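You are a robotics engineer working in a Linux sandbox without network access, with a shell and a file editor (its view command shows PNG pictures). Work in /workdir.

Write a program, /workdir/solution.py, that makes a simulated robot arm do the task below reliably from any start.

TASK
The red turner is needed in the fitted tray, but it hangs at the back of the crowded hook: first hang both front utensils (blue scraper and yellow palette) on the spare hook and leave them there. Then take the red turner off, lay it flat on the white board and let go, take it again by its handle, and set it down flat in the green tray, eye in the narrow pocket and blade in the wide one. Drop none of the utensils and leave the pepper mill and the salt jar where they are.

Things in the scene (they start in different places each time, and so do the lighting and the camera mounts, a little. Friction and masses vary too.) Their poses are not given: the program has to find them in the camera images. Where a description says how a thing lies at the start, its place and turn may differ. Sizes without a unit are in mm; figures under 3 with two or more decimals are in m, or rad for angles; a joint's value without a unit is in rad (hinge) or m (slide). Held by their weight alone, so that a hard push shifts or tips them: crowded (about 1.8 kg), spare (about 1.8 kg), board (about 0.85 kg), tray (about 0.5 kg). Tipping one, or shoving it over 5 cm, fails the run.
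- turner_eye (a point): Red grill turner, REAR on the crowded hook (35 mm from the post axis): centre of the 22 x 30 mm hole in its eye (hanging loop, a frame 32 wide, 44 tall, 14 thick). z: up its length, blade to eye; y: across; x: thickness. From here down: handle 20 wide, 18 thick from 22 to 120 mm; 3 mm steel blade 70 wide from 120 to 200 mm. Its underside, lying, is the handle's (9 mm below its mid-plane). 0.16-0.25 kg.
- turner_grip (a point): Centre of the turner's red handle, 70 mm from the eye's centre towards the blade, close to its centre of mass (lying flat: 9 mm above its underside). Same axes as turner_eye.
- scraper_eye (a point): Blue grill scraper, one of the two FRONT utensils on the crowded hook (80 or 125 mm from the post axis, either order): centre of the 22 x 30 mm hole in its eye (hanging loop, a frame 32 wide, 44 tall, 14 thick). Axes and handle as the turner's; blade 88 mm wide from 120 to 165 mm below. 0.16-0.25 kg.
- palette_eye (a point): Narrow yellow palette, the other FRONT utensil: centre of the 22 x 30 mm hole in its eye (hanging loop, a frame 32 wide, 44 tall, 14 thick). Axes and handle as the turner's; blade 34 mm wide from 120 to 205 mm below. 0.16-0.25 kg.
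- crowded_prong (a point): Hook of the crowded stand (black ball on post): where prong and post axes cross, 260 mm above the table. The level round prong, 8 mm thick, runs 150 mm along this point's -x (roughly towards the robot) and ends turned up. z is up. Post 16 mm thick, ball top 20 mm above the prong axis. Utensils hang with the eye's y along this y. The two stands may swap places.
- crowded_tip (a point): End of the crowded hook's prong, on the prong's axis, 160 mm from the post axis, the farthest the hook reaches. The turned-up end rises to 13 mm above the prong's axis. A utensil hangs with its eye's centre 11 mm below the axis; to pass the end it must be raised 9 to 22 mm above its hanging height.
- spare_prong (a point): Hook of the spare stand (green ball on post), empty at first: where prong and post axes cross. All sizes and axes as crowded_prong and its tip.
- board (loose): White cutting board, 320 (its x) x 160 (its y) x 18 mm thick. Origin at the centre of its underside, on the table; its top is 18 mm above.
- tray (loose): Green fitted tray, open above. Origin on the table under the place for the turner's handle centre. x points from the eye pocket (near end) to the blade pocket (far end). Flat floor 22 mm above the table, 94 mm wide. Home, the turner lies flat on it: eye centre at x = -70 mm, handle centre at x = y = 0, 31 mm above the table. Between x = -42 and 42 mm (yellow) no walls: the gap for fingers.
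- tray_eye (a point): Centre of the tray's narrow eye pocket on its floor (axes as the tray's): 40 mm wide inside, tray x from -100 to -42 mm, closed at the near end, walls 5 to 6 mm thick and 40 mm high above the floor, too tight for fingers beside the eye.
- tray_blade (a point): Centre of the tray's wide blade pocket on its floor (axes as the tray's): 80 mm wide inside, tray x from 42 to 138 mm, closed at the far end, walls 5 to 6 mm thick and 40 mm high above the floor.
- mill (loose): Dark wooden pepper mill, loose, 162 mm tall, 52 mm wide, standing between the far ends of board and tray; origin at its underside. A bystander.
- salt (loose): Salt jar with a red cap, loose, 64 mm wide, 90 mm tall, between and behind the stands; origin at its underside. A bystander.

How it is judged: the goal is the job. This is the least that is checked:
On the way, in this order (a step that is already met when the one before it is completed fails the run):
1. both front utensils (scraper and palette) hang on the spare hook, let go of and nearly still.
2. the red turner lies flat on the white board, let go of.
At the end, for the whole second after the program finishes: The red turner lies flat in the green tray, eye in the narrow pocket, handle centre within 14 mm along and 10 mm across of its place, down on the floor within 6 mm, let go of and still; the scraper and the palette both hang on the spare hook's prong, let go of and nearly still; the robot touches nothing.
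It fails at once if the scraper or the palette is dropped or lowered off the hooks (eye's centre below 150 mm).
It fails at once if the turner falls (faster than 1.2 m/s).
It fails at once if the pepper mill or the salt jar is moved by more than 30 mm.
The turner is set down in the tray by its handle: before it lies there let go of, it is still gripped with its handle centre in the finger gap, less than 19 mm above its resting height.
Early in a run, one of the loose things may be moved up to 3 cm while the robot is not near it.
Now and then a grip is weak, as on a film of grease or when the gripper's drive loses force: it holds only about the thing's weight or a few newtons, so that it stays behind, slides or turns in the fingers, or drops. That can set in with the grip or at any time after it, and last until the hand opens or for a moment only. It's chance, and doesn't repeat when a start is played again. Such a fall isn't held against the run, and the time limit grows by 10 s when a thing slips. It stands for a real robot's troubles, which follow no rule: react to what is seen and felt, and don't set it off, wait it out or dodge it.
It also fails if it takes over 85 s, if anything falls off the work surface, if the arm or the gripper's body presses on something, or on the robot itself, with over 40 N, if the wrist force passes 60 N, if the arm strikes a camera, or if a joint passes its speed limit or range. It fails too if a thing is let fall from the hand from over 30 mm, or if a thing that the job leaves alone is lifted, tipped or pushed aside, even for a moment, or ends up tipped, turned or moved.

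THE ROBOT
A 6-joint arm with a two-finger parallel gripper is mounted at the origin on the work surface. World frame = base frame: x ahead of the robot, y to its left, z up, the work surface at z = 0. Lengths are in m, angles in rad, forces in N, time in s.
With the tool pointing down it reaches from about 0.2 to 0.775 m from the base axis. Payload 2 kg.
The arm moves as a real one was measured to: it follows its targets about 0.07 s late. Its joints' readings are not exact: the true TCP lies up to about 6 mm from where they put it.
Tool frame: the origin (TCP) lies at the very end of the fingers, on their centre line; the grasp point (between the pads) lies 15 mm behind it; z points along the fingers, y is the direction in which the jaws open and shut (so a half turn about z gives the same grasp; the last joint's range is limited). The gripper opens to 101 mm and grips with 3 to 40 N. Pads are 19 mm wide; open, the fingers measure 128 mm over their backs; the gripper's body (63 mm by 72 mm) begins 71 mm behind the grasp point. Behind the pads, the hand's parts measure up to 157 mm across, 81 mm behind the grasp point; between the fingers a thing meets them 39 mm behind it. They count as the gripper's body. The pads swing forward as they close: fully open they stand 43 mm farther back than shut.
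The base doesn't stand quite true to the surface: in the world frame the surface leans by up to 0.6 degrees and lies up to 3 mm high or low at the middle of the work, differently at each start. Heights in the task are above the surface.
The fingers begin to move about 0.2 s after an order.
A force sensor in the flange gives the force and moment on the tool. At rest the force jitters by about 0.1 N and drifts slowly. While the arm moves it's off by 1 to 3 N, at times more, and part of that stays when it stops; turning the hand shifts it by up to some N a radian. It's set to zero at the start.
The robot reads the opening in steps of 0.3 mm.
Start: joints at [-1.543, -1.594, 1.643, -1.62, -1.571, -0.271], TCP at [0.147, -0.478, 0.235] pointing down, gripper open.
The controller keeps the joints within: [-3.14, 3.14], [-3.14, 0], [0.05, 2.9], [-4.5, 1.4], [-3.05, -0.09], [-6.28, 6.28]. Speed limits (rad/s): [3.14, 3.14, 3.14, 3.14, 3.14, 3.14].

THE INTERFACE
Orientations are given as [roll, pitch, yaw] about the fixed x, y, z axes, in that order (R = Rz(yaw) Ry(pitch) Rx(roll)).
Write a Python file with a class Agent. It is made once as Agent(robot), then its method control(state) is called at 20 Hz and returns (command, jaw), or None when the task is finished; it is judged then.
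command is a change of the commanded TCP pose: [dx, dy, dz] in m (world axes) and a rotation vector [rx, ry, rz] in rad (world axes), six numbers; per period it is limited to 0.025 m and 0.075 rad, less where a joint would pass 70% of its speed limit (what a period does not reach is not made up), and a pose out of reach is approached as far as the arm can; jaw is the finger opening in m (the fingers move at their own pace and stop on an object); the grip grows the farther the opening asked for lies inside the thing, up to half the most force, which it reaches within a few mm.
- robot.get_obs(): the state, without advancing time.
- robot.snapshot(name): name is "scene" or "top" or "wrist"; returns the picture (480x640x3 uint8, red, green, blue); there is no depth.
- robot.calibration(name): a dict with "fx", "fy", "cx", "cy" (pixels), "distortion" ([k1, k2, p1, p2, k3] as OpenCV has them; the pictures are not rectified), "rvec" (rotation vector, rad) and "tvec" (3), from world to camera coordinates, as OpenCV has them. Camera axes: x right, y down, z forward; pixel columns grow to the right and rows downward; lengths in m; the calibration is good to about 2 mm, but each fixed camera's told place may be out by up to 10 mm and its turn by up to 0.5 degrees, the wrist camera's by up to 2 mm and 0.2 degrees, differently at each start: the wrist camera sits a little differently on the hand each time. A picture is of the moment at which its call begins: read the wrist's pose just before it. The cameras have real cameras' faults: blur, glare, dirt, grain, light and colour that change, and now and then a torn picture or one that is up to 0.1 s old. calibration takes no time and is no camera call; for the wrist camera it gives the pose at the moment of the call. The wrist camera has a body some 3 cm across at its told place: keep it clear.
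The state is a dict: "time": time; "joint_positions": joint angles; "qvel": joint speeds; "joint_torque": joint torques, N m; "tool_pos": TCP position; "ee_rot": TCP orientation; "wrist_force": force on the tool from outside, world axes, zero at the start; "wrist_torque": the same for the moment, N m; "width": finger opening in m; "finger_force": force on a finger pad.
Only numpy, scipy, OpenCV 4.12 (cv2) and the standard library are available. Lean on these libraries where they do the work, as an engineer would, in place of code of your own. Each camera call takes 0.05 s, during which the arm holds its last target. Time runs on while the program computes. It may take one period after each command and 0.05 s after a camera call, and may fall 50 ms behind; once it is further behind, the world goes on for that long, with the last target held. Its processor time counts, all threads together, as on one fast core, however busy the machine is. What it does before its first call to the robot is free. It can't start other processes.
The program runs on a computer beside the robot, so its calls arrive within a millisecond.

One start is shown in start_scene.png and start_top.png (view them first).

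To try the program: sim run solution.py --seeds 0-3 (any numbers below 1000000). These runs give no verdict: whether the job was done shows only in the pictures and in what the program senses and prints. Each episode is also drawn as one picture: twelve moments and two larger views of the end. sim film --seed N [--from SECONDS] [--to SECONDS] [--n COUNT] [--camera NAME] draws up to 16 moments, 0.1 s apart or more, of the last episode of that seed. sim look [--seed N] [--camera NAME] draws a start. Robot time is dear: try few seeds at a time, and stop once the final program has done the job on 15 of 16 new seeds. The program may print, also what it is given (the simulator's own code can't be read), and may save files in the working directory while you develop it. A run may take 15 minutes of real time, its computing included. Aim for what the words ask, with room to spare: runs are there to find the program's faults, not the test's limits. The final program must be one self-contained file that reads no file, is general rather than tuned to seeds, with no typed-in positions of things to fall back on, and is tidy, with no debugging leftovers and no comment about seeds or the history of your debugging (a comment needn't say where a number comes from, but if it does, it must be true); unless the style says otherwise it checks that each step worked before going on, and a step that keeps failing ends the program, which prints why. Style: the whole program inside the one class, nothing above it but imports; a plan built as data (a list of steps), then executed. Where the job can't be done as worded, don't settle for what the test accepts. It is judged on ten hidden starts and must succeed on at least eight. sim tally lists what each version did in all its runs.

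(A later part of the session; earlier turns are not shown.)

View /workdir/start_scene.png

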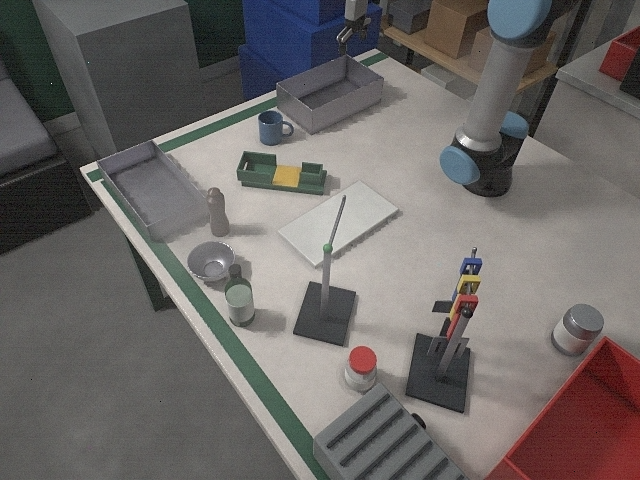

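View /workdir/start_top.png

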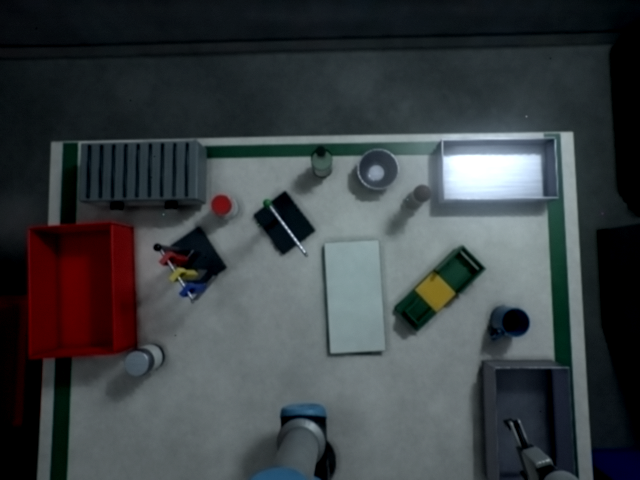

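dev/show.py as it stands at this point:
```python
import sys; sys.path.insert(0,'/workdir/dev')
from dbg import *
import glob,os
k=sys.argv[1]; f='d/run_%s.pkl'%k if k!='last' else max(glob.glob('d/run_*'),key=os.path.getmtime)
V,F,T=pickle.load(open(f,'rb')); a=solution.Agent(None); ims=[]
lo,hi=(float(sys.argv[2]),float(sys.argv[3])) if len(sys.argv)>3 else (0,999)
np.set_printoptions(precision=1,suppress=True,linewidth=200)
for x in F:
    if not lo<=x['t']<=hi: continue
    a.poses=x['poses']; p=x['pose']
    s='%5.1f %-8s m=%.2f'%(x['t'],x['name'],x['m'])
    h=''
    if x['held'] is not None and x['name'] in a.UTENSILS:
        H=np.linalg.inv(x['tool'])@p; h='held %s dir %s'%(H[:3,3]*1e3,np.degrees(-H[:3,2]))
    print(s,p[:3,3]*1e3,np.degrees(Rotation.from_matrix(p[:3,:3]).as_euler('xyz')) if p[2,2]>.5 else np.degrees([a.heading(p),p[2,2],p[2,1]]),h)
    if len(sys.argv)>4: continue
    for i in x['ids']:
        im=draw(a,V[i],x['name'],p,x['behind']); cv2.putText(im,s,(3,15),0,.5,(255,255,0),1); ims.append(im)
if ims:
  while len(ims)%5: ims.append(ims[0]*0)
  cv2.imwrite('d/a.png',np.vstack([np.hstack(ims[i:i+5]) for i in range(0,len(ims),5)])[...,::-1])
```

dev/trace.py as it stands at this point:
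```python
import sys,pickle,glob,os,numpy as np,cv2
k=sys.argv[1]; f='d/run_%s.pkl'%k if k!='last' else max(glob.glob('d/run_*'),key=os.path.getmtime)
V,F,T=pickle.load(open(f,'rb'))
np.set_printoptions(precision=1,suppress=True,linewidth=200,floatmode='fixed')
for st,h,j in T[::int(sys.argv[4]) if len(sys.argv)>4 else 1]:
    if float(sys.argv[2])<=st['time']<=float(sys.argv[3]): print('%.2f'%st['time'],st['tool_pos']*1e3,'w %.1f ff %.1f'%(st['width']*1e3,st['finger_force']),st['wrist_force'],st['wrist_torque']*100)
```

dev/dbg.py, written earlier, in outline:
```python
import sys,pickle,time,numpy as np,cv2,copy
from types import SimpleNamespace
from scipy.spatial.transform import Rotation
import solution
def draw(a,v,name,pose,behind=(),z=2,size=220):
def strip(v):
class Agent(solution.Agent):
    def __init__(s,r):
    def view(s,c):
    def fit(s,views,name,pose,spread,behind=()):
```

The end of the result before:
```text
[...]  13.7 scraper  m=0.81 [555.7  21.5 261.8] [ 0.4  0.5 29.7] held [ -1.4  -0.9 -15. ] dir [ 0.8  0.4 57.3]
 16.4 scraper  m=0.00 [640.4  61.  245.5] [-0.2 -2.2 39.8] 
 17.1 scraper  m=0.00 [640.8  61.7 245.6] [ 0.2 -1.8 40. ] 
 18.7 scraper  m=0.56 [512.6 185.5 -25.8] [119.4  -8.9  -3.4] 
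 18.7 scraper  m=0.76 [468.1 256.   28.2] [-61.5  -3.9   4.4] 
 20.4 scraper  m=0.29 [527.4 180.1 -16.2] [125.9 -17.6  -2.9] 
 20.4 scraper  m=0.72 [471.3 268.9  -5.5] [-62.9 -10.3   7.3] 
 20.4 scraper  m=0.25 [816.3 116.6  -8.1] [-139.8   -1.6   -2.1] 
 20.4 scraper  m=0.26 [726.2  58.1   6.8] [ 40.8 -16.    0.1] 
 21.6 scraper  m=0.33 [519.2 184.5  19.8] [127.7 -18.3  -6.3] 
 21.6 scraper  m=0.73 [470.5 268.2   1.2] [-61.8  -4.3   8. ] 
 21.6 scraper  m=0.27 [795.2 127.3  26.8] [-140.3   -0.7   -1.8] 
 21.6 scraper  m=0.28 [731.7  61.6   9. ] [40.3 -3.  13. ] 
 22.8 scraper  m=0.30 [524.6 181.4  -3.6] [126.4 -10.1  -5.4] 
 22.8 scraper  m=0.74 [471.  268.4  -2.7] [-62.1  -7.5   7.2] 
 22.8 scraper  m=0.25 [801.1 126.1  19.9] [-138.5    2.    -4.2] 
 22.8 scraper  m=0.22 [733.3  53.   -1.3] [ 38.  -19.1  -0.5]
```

```bash
cd /workdir; python3 dev/show.py 63967 0 13 >/dev/null; cp d/a.png d/b.png; python3 dev/show.py 63200 13 19 >/dev/null;  python3 dev/trace.py 63200 12 16.4 2; python3 dev/trace.py 63967 12.5 13.6 1
```

View /workdir/d/b.png

View /workdir/d/a.png

View /workdir/pics/film_21_1.png

```text
12.08 [515.0  -0.7 247.3] w 31.6 ff 22.2 [-10.2  -1.1  -1.8] [-39.1  92.6 -10.8]
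12.33 [515.0  -0.7 247.3] w 31.6 ff 22.2 [-10.3  -1.2  -1.7] [-43.1  93.6 -11.3]
12.43 [515.1  -0.6 247.2] w 31.6 ff 22.6 [-11.3  -1.8  -0.6] [-58.8 115.1 -14.1]
12.53 [516.3  -0.1 247.2] w 31.6 ff 22.8 [-12.4  -2.6  -0.3] [-96.8 140.7 -16.7]
12.63 [520.0   2.0 247.1] w 31.6 ff 22.4 [-11.6  -1.4  -0.5] [-75.9 114.6 -18.2]
12.73 [524.3   4.5 247.1] w 31.6 ff 22.4 [-11.6  -2.1  -0.5] [-74.6 112.2 -16.0]
12.83 [528.7   7.0 247.0] w 31.6 ff 22.4 [-10.5  -2.1  -1.5] [-75.8 111.2 -14.6]
12.93 [533.0   9.5 247.0] w 31.6 ff 22.4 [-10.6  -1.5  -1.3] [-74.5 108.9 -16.4]
13.03 [537.4  12.0 247.0] w 31.6 ff 22.4 [-11.3  -2.3  -0.7] [-74.0 112.9 -15.1]
13.13 [541.7  14.5 246.9] w 31.6 ff 22.4 [-11.1  -1.8  -0.8] [-73.0 110.9 -14.1]
13.23 [546.1  16.9 246.9] w 31.6 ff 22.4 [-10.8  -1.7  -1.4] [-73.6 109.5 -15.7]
13.33 [550.4  19.4 246.8] w 31.6 ff 22.3 [-10.2  -1.5  -1.7] [-71.0 101.3 -13.7]
13.43 [553.5  21.2 246.8] w 31.6 ff 22.1 [-10.0  -1.2  -0.9] [-59.3  82.1 -13.9]
13.53 [554.1  21.6 246.8] w 31.6 ff 22.4 [-10.9  -1.5  -0.3] [-74.8 111.3 -17.1]
13.63 [554.1  21.6 246.8] w 31.6 ff 22.4 [-10.9  -1.7  -0.9] [-73.2 109.1 -16.4]
13.88 [554.2  21.6 246.8] w 31.6 ff 22.7 [-11.4  -1.9  -0.8] [-81.5 127.0 -16.5]
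13.98 [556.6  22.9 246.8] w 31.6 ff 23.1 [-13.2  -2.8  -0.5] [-110.9  164.3  -19.7]
14.08 [564.0  27.1 246.8] w 31.6 ff 22.4 [-10.6  -1.9  -2.4] [-74.2 112.5 -14.7]
14.18 [572.7  32.1 246.7] w 31.6 ff 22.4 [-9.5 -2.4 -1.7] [-75.4 110.0 -14.0]
14.28 [581.4  37.1 246.6] w 31.6 ff 22.3 [-12.2  -2.0  -2.2] [-72.9 106.0 -15.2]
14.38 [590.1  42.1 246.5] w 31.6 ff 22.3 [-11.6  -2.1  -2.4] [-70.5 103.7 -14.9]
14.48 [598.7  47.0 246.4] w 31.6 ff 22.3 [-11.7  -1.5  -3.3] [-72.6 104.0 -15.2]
14.58 [607.4  52.0 246.4] w 31.6 ff 22.2 [-10.7  -1.0  -2.9] [-69.6  98.8 -13.5]
14.68 [614.7  56.2 246.3] w 31.6 ff 21.7 [-8.9 -0.6 -2.6] [-39.7  55.6 -12.1]
14.78 [617.3  57.7 246.2] w 31.6 ff 22.1 [-10.2  -1.8  -1.9] [-63.3  87.7 -11.7]
14.88 [617.5  57.8 246.2] w 31.6 ff 22.2 [-10.7  -1.7  -1.7] [-68.6  98.9 -13.5]
14.98 [617.6  57.7 245.2] w 31.6 ff 22.9 [-11.4  -1.8   3.2] [-67.0 115.6 -13.3]
15.08 [617.6  57.8 242.0] w 31.6 ff 22.7 [-10.9  -1.3   2.2] [-44.8 104.4 -11.5]
15.18 [617.6  57.8 238.4] w 31.6 ff 22.6 [-10.8  -0.9   1.6] [-43.8  98.7 -13.8]
15.28 [617.6  57.9 234.9] w 31.6 ff 21.6 [-9.5  0.3 -0.6] [-27.1  54.6  -8.9]
15.38 [617.6  58.0 232.7] w 31.6 ff 21.3 [-8.2 -0.4 -0.7] [-19.9  40.1  -6.5]
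15.48 [617.7  58.0 232.5] w 31.6 ff 21.3 [-8.5 -0.2 -0.5] [-20.5  40.7  -6.6]
15.58 [617.7  58.0 232.5] w 31.6 ff 21.3 [-8.7 -0.4 -0.6] [-19.2  42.7  -7.4]
15.68 [617.6  58.1 232.5] w 42.7 ff 0.5 [-8.8  0.9 -0.4] [10.7 47.4 -5.6]
15.78 [617.7  58.1 232.6] w 55.5 ff 0.0 [-7.6  0.5 -0.1] [-0.8  5.3 -2.8]
15.88 [617.7  58.1 233.8] w 58.1 ff 0.0 [-7.9  0.5 -1.5] [-1.3  7.3 -3.6]
15.98 [617.4  58.1 246.2] w 58.1 ff 0.0 [-7.8  0.1 -3.0] [-2.0  7.2 -2.9]
16.08 [618.2  58.0 273.9] w 58.1 ff 0.0 [-8.0 -0.8  0.0] [-2.1  6.7 -3.2]
16.18 [619.5  57.9 293.1] w 58.1 ff 0.0 [-8.6  1.3  1.8] [-1.3  3.9 -3.5]
16.28 [619.7  58.0 296.4] w 58.1 ff 0.0 [-7.6  1.0 -0.4] [-1.2  3.4 -2.6]
16.38 [619.6  58.0 296.2] w 58.1 ff 0.0 [-7.6  0.7 -0.4] [-0.7  4.3 -4.0]
12.53 [424.8 220.5 238.1] w 31.6 ff 20.4 [ 6.4 -7.4 -1.7] [-27.3 -21.4   3.3]
12.72 [424.7 220.5 238.1] w 31.6 ff 20.4 [ 6.5 -7.2 -1.5] [-26.1 -23.3   3.6]
12.78 [424.7 220.4 238.1] w 31.6 ff 20.4 [ 6.8 -6.9 -1.9] [-25.5 -21.6   3.3]
12.82 [424.6 220.4 238.1] w 31.6 ff 20.4 [ 7.0 -7.3 -1.7] [-28.4 -20.0   4.6]
12.88 [424.8 220.7 238.2] w 31.6 ff 20.4 [ 6.5 -7.6 -1.6] [-31.4 -14.1   4.3]
12.93 [425.7 221.3 238.1] w 31.6 ff 20.4 [ 6.7 -8.3 -1.9] [-33.8 -14.6   3.1]
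12.97 [427.3 222.4 238.2] w 31.6 ff 20.4 [ 7.3 -8.4 -1.5] [-33.4 -19.2   4.0]
13.03 [429.2 223.7 238.2] w 31.6 ff 20.4 [ 6.9 -8.5 -1.8] [-29.7 -20.0   4.0]
13.07 [431.2 225.2 238.2] w 31.6 ff 20.4 [ 7.6 -7.4 -1.6] [-28.6 -22.7   4.0]
13.12 [433.0 226.4 238.1] w 31.6 ff 20.9 [  1.0 -11.6   2.3] [-140.0  137.4    4.9]
13.18 [434.6 227.4 238.3] w 31.6 ff 20.7 [ 7.3 -7.0  0.8] [-24.6 -26.8   4.3]
13.22 [433.7 226.8 238.0] w 31.6 ff 20.5 [ 6.4 -8.2 -2.1] [-34.3 -13.4   3.3]
13.28 [432.7 226.2 237.9] w 31.6 ff 20.5 [ 6.9 -7.8 -2.7] [-26.6 -24.4   3.4]
13.32 [431.4 225.4 237.9] w 31.6 ff 20.5 [ 7.0 -7.8 -2.0] [-23.0 -27.8   3.8]
13.38 [429.6 224.1 238.0] w 31.6 ff 20.4 [ 7.2 -6.7 -2.2] [-25.1 -24.4   4.9]
13.43 [427.6 222.6 238.0] w 31.6 ff 20.4 [ 6.6 -6.5 -1.7] [-27.1 -17.7   4.3]
13.47 [425.9 221.4 238.1] w 31.6 ff 20.4 [ 6.0 -7.2 -1.8] [-29.9 -12.7   4.9]
13.53 [425.0 220.7 238.2] w 31.6 ff 20.4 [ 6.4 -6.8 -1.7] [-28.8 -13.8   4.7]
13.57 [424.6 220.4 238.2] w 31.6 ff 20.4 [ 7.0 -7.1 -2.1] [-27.5 -18.4   4.4]
```

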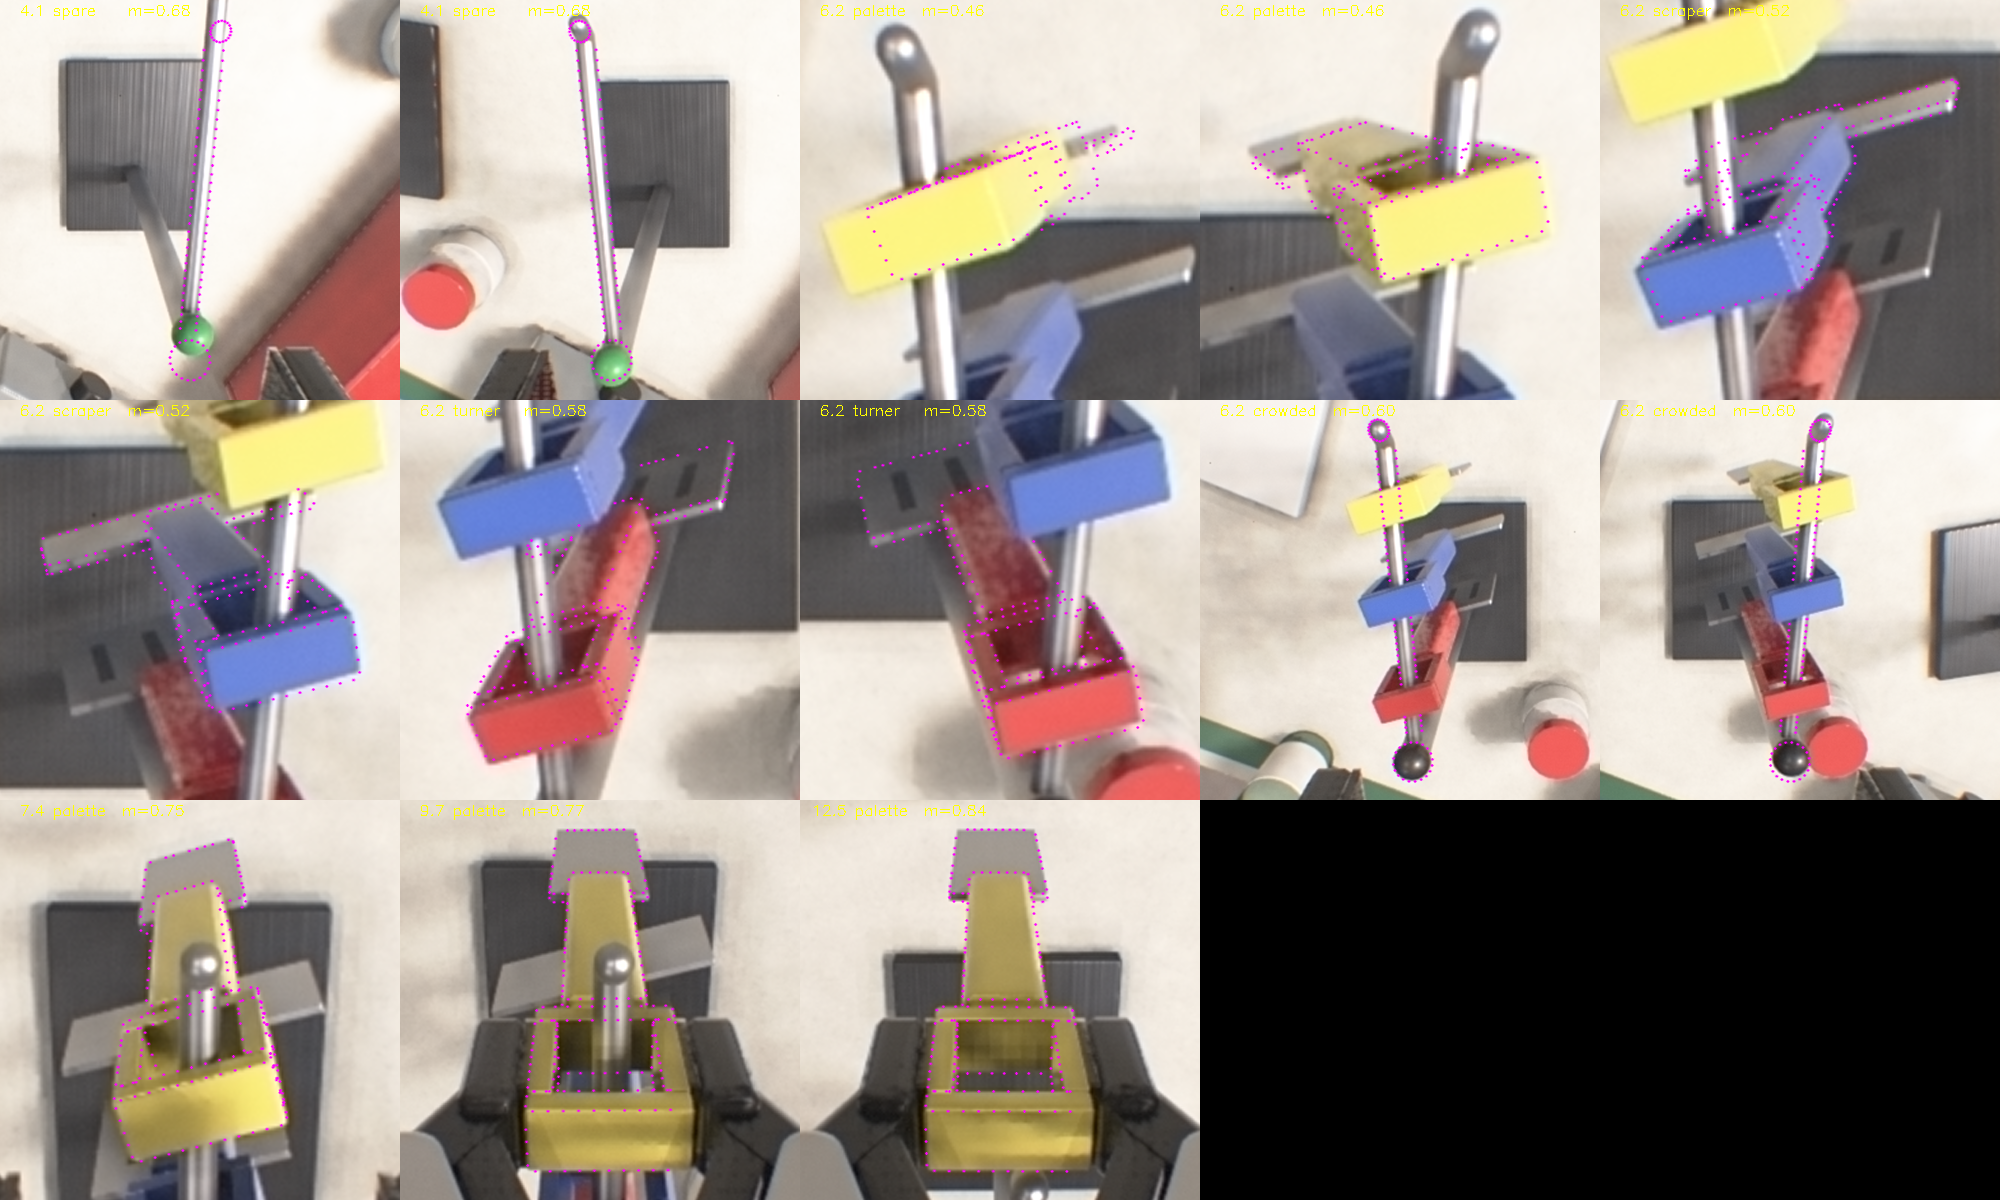

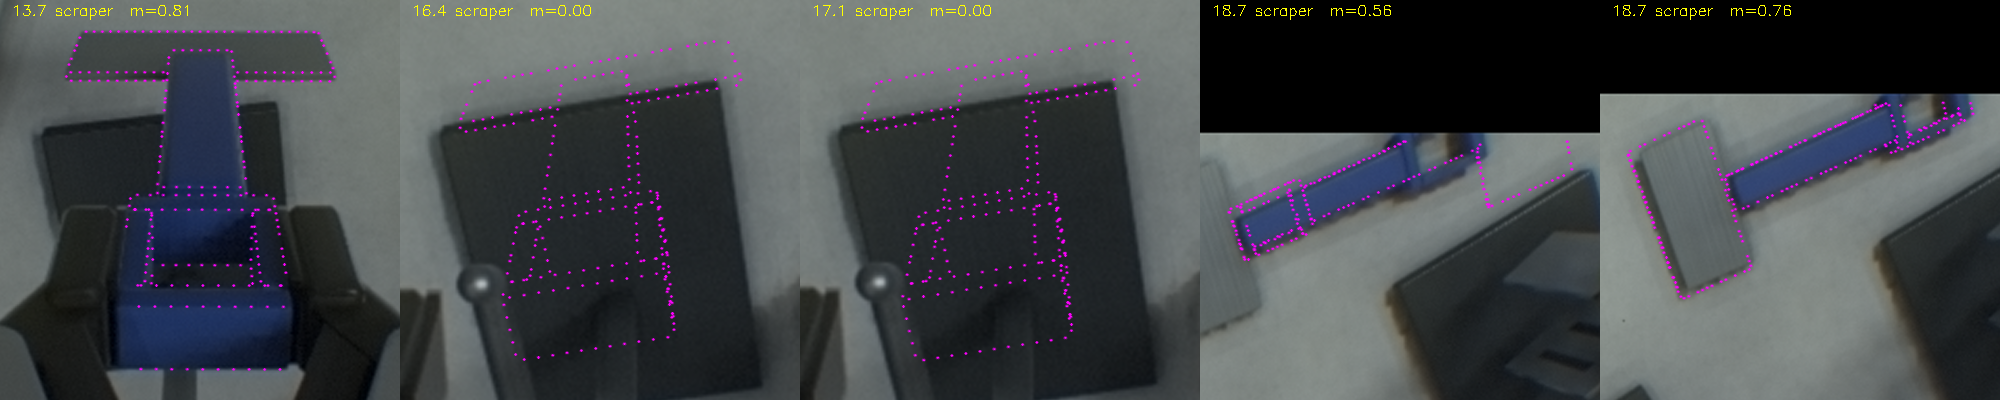

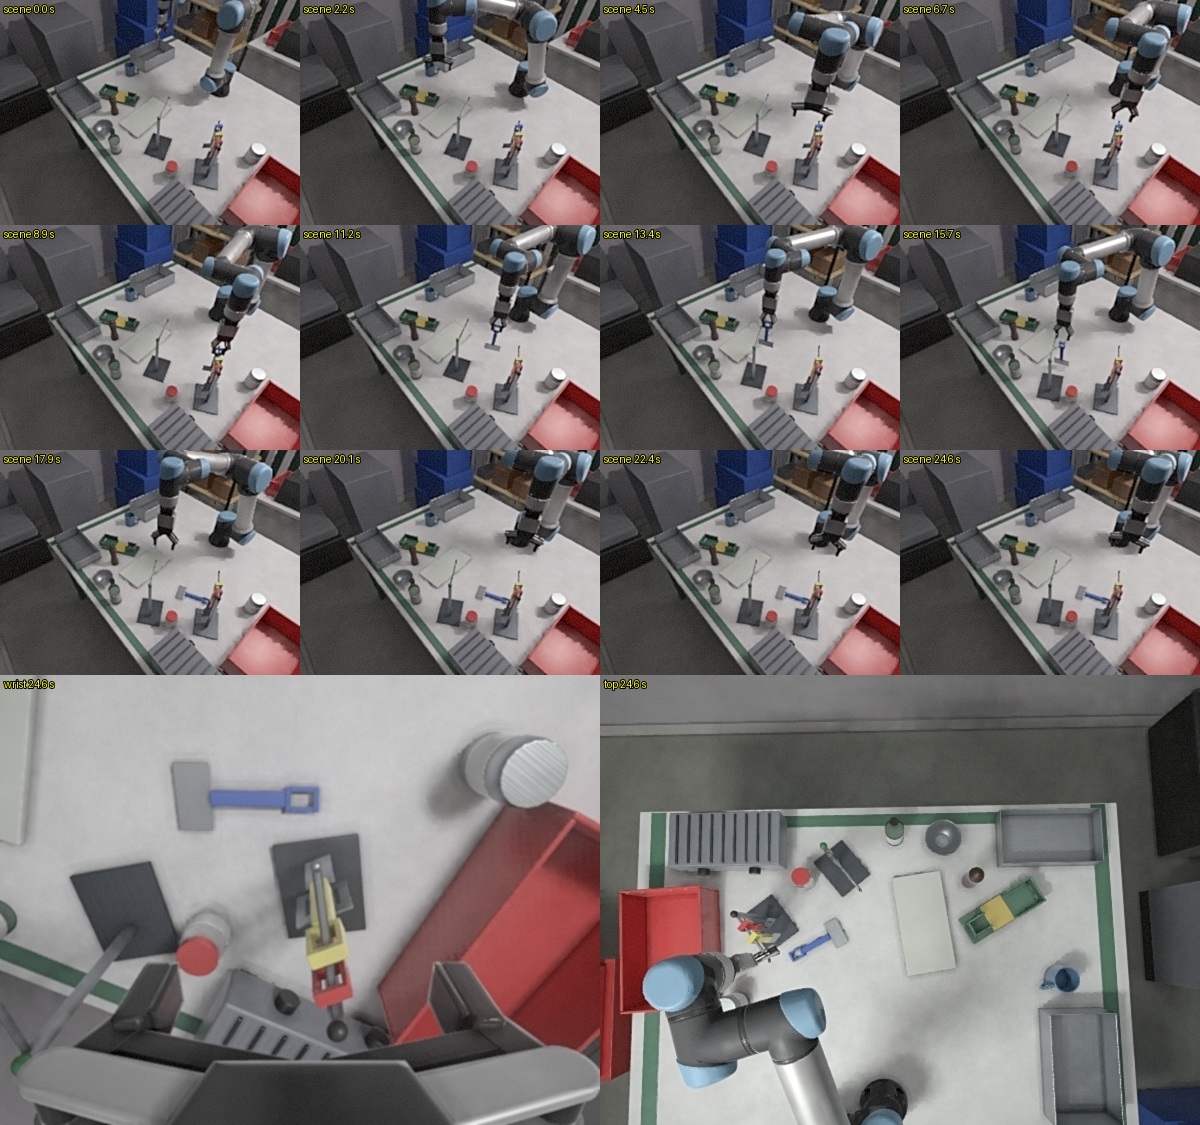

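```bash
cd /workdir; python3 dev/trace.py 63967 2.6 4.2 1; python3 dev/show.py 63200 0 4 >/dev/null; python3 - <<'E'
import sys; sys.path.insert(0,'dev')
from dbg import *
ims=[]
for k,ids in (('63967',(2,3,4)),('63200',(2,3,8))):
    V,F,T=pickle.load(open(f'd/run_{k}.pkl','rb')); a=solution.Agent(None); row=[]
    print([(v.id,round(v.t,1)) for v in V])
    for i in ids:
        im=V[i].image.copy(); f=a.features(V[i],'spare',F[0]['pose'],())
        for q in f.pixels[:f.edges].round().astype(int): im[q[1],q[0]]=(255,0,255)
        row.append(im)
    ims.append(np.hstack(row))
cv2.imwrite('d/a.png',np.vstack(ims)[...,::-1])
E
sim film --seed 0 --from 0 --to 7 --n 8 --camera scene; sim film --seed 1 --from 3 --to 13 --n 8 --camera scene
```

View /workdir/d/a.png

```text
2.63 [564.9 112.9 334.9] w 99.8 ff 0.0 [ 7.8 -7.0 -0.2] [-23.0 -32.0   2.7]
2.68 [561.9 136.6 334.9] w 99.8 ff 0.0 [ 7.1 -7.1 -1.2] [-24.2 -27.3   1.9]
2.73 [557.9 160.1 334.9] w 99.8 ff 0.0 [ 8.4 -6.1 -1.9] [-22.2 -29.1   3.8]
2.78 [553.3 182.6 334.9] w 99.8 ff 0.0 [ 8.5 -5.9 -2.0] [ -6.6 -22.6   3.3]
2.83 [548.7 202.4 335.0] w 99.8 ff 0.0 [ 7.0 -4.3 -0.4] [  9.8 -14.7   3.4]
2.88 [545.1 217.2 335.1] w 99.8 ff 0.0 [ 6.9 -5.6  0.1] [ 17.5 -13.0   5.3]
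2.93 [542.8 226.3 335.1] w 99.8 ff 0.0 [ 7.2 -4.6 -0.0] [ 10.9 -16.5   5.7]
2.98 [541.8 230.3 335.1] w 99.8 ff 0.0 [ 6.9 -6.5 -0.1] [ -4.5 -19.1   3.0]
3.03 [541.5 231.5 335.0] w 99.8 ff 0.0 [ 7.5 -7.5 -0.6] [-21.4 -22.5   4.0]
3.08 [541.5 231.5 335.0] w 99.8 ff 0.0 [ 7.9 -7.6 -0.7] [-27.6 -23.8   3.5]
3.13 [541.6 231.4 335.0] w 99.8 ff 0.0 [ 7.7 -7.8 -0.8] [-26.4 -25.4   4.7]
3.18 [541.6 231.3 335.0] w 99.8 ff 0.0 [ 7.7 -8.0 -0.8] [-29.4 -24.6   4.3]
3.38 [541.6 231.4 335.0] w 99.8 ff 0.0 [ 8.0 -8.3 -0.6] [-33.9 -29.2   4.9]
3.43 [540.9 232.6 335.0] w 99.8 ff 0.0 [ 8.0 -9.3 -0.4] [-50.4 -36.3   5.2]
3.48 [538.4 236.7 334.9] w 99.8 ff 0.0 [ 8.6 -9.4 -0.2] [-65.4 -46.8   4.5]
3.53 [532.9 245.6 334.7] w 99.8 ff 0.0 [  9.7 -10.1  -1.6] [-66.2 -52.3   4.2]
3.58 [523.9 259.7 334.7] w 99.8 ff 0.0 [ 9.0 -9.9 -0.2] [-56.6 -47.9   3.7]
3.63 [512.1 277.3 334.7] w 99.8 ff 0.0 [ 7.3 -8.6 -1.8] [-34.4 -33.0   4.4]
3.68 [499.2 295.3 334.9] w 99.8 ff 0.0 [ 6.9 -6.7  0.0] [ -6.6 -15.1   5.5]
3.73 [487.5 310.6 335.0] w 99.8 ff 0.0 [ 5.8 -5.3 -0.4] [9.6 1.6 4.9]
3.78 [479.0 321.4 335.2] w 99.8 ff 0.0 [ 5.5 -5.9  0.7] [9.0 5.9 4.4]
3.83 [474.3 327.1 335.3] w 99.8 ff 0.0 [ 6.1 -6.4  0.3] [-1.2 -0.1  4.7]
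3.88 [472.5 329.2 335.2] w 99.8 ff 0.0 [ 6.8 -7.3 -0.2] [-16.6 -13.6   3.9]
3.93 [472.2 329.6 335.2] w 99.8 ff 0.0 [ 6.8 -7.6 -0.4] [-26.2 -21.3   4.7]
3.98 [472.3 329.5 335.1] w 99.8 ff 0.0 [ 7.0 -7.8  0.0] [-27.9 -22.3   3.2]
4.03 [472.4 329.4 335.0] w 99.8 ff 0.0 [ 6.8 -7.4  0.1] [-27.5 -23.2   4.3]
4.08 [472.4 329.4 335.0] w 99.8 ff 0.0 [ 6.9 -7.6 -0.0] [-26.2 -22.2   4.2]
[(0, 0.1), (1, 0.1), (2, 3.2), (3, 4.1), (4, 5.3), (5, 6.2), (6, 7.4), (7, 9.7), (8, 12.5), (9, 13.7), (10, 15.0), (11, 16.4)]
[(0, 0.1), (1, 0.1), (2, 2.8), (3, 3.7), (4, 4.8), (5, 5.7), (6, 6.9), (7, 9.2), (8, 12.1), (9, 13.7), (10, 16.4), (11, 17.1), (12, 18.7), (13, 20.4), (14, 21.6), (15, 22.8)]
picture: /workdir/pics/part_1_0.png
picture: /workdir/pics/part_2_1.png
```

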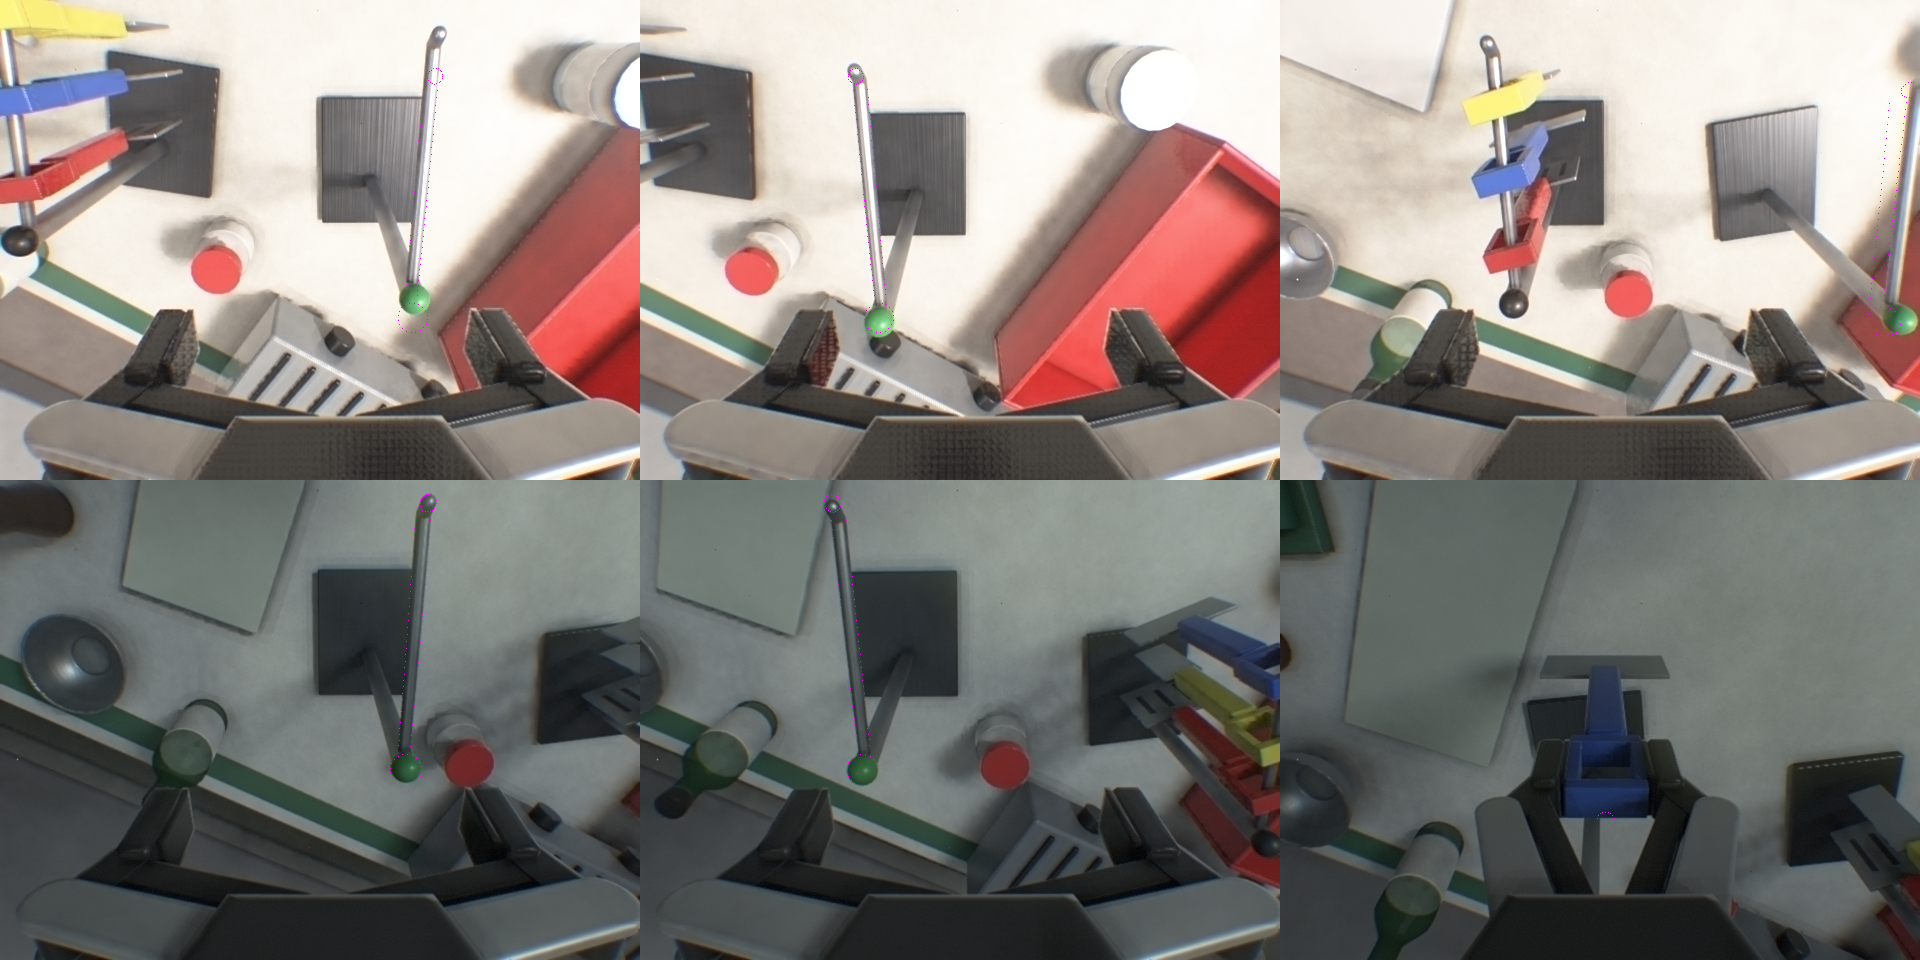

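```bash
cd /workdir; sim film --seed 1 --from 3.5 --to 12.5 --n 16 --camera top; python3 dev/trace.py 63200 11 12.1 2
```

View /workdir/pics/part_2_1.png

```text
picture: /workdir/pics/part_3_1.png
11.08 [449.0 169.9 247.6] w 31.6 ff 20.5 [-9.0  0.4 -0.9] [-1.5 13.3 -3.8]
11.18 [458.4 141.6 247.5] w 31.6 ff 20.5 [-7.4  1.3 -1.8] [-1.3  4.5 -5.7]
11.28 [466.4 112.8 247.4] w 31.6 ff 20.5 [-6.8  1.1 -2.0] [-2.1  2.3 -2.9]
11.38 [472.5  83.6 247.4] w 31.6 ff 20.5 [-7.2  1.1 -1.3] [-3.9 10.3 -5.6]
11.48 [479.1  55.1 247.4] w 31.6 ff 20.5 [-8.2  0.6 -2.8] [-11.6  19.8  -6.3]
11.58 [489.3  30.1 247.5] w 31.6 ff 20.5 [-8.3  0.4 -2.1] [-21.0  15.1  -4.3]
11.68 [501.6  12.1 247.4] w 31.6 ff 28.7 [-14.7   2.1   3.9] [ 61.0 234.4 -16.9]
11.78 [510.8   2.6 247.2] w 31.6 ff 21.9 [-8.8 -0.4 -2.0] [-29.3  51.2  -7.9]
11.88 [514.5  -0.4 247.2] w 31.6 ff 22.2 [-10.0  -0.6  -1.1] [-35.8  77.2  -9.7]
11.98 [515.0  -0.7 247.3] w 31.6 ff 22.3 [-10.3  -0.8  -1.6] [-35.7  93.4 -11.5]
12.08 [515.0  -0.7 247.3] w 31.6 ff 22.2 [-10.2  -1.1  -1.8] [-39.1  92.6 -10.8]
```

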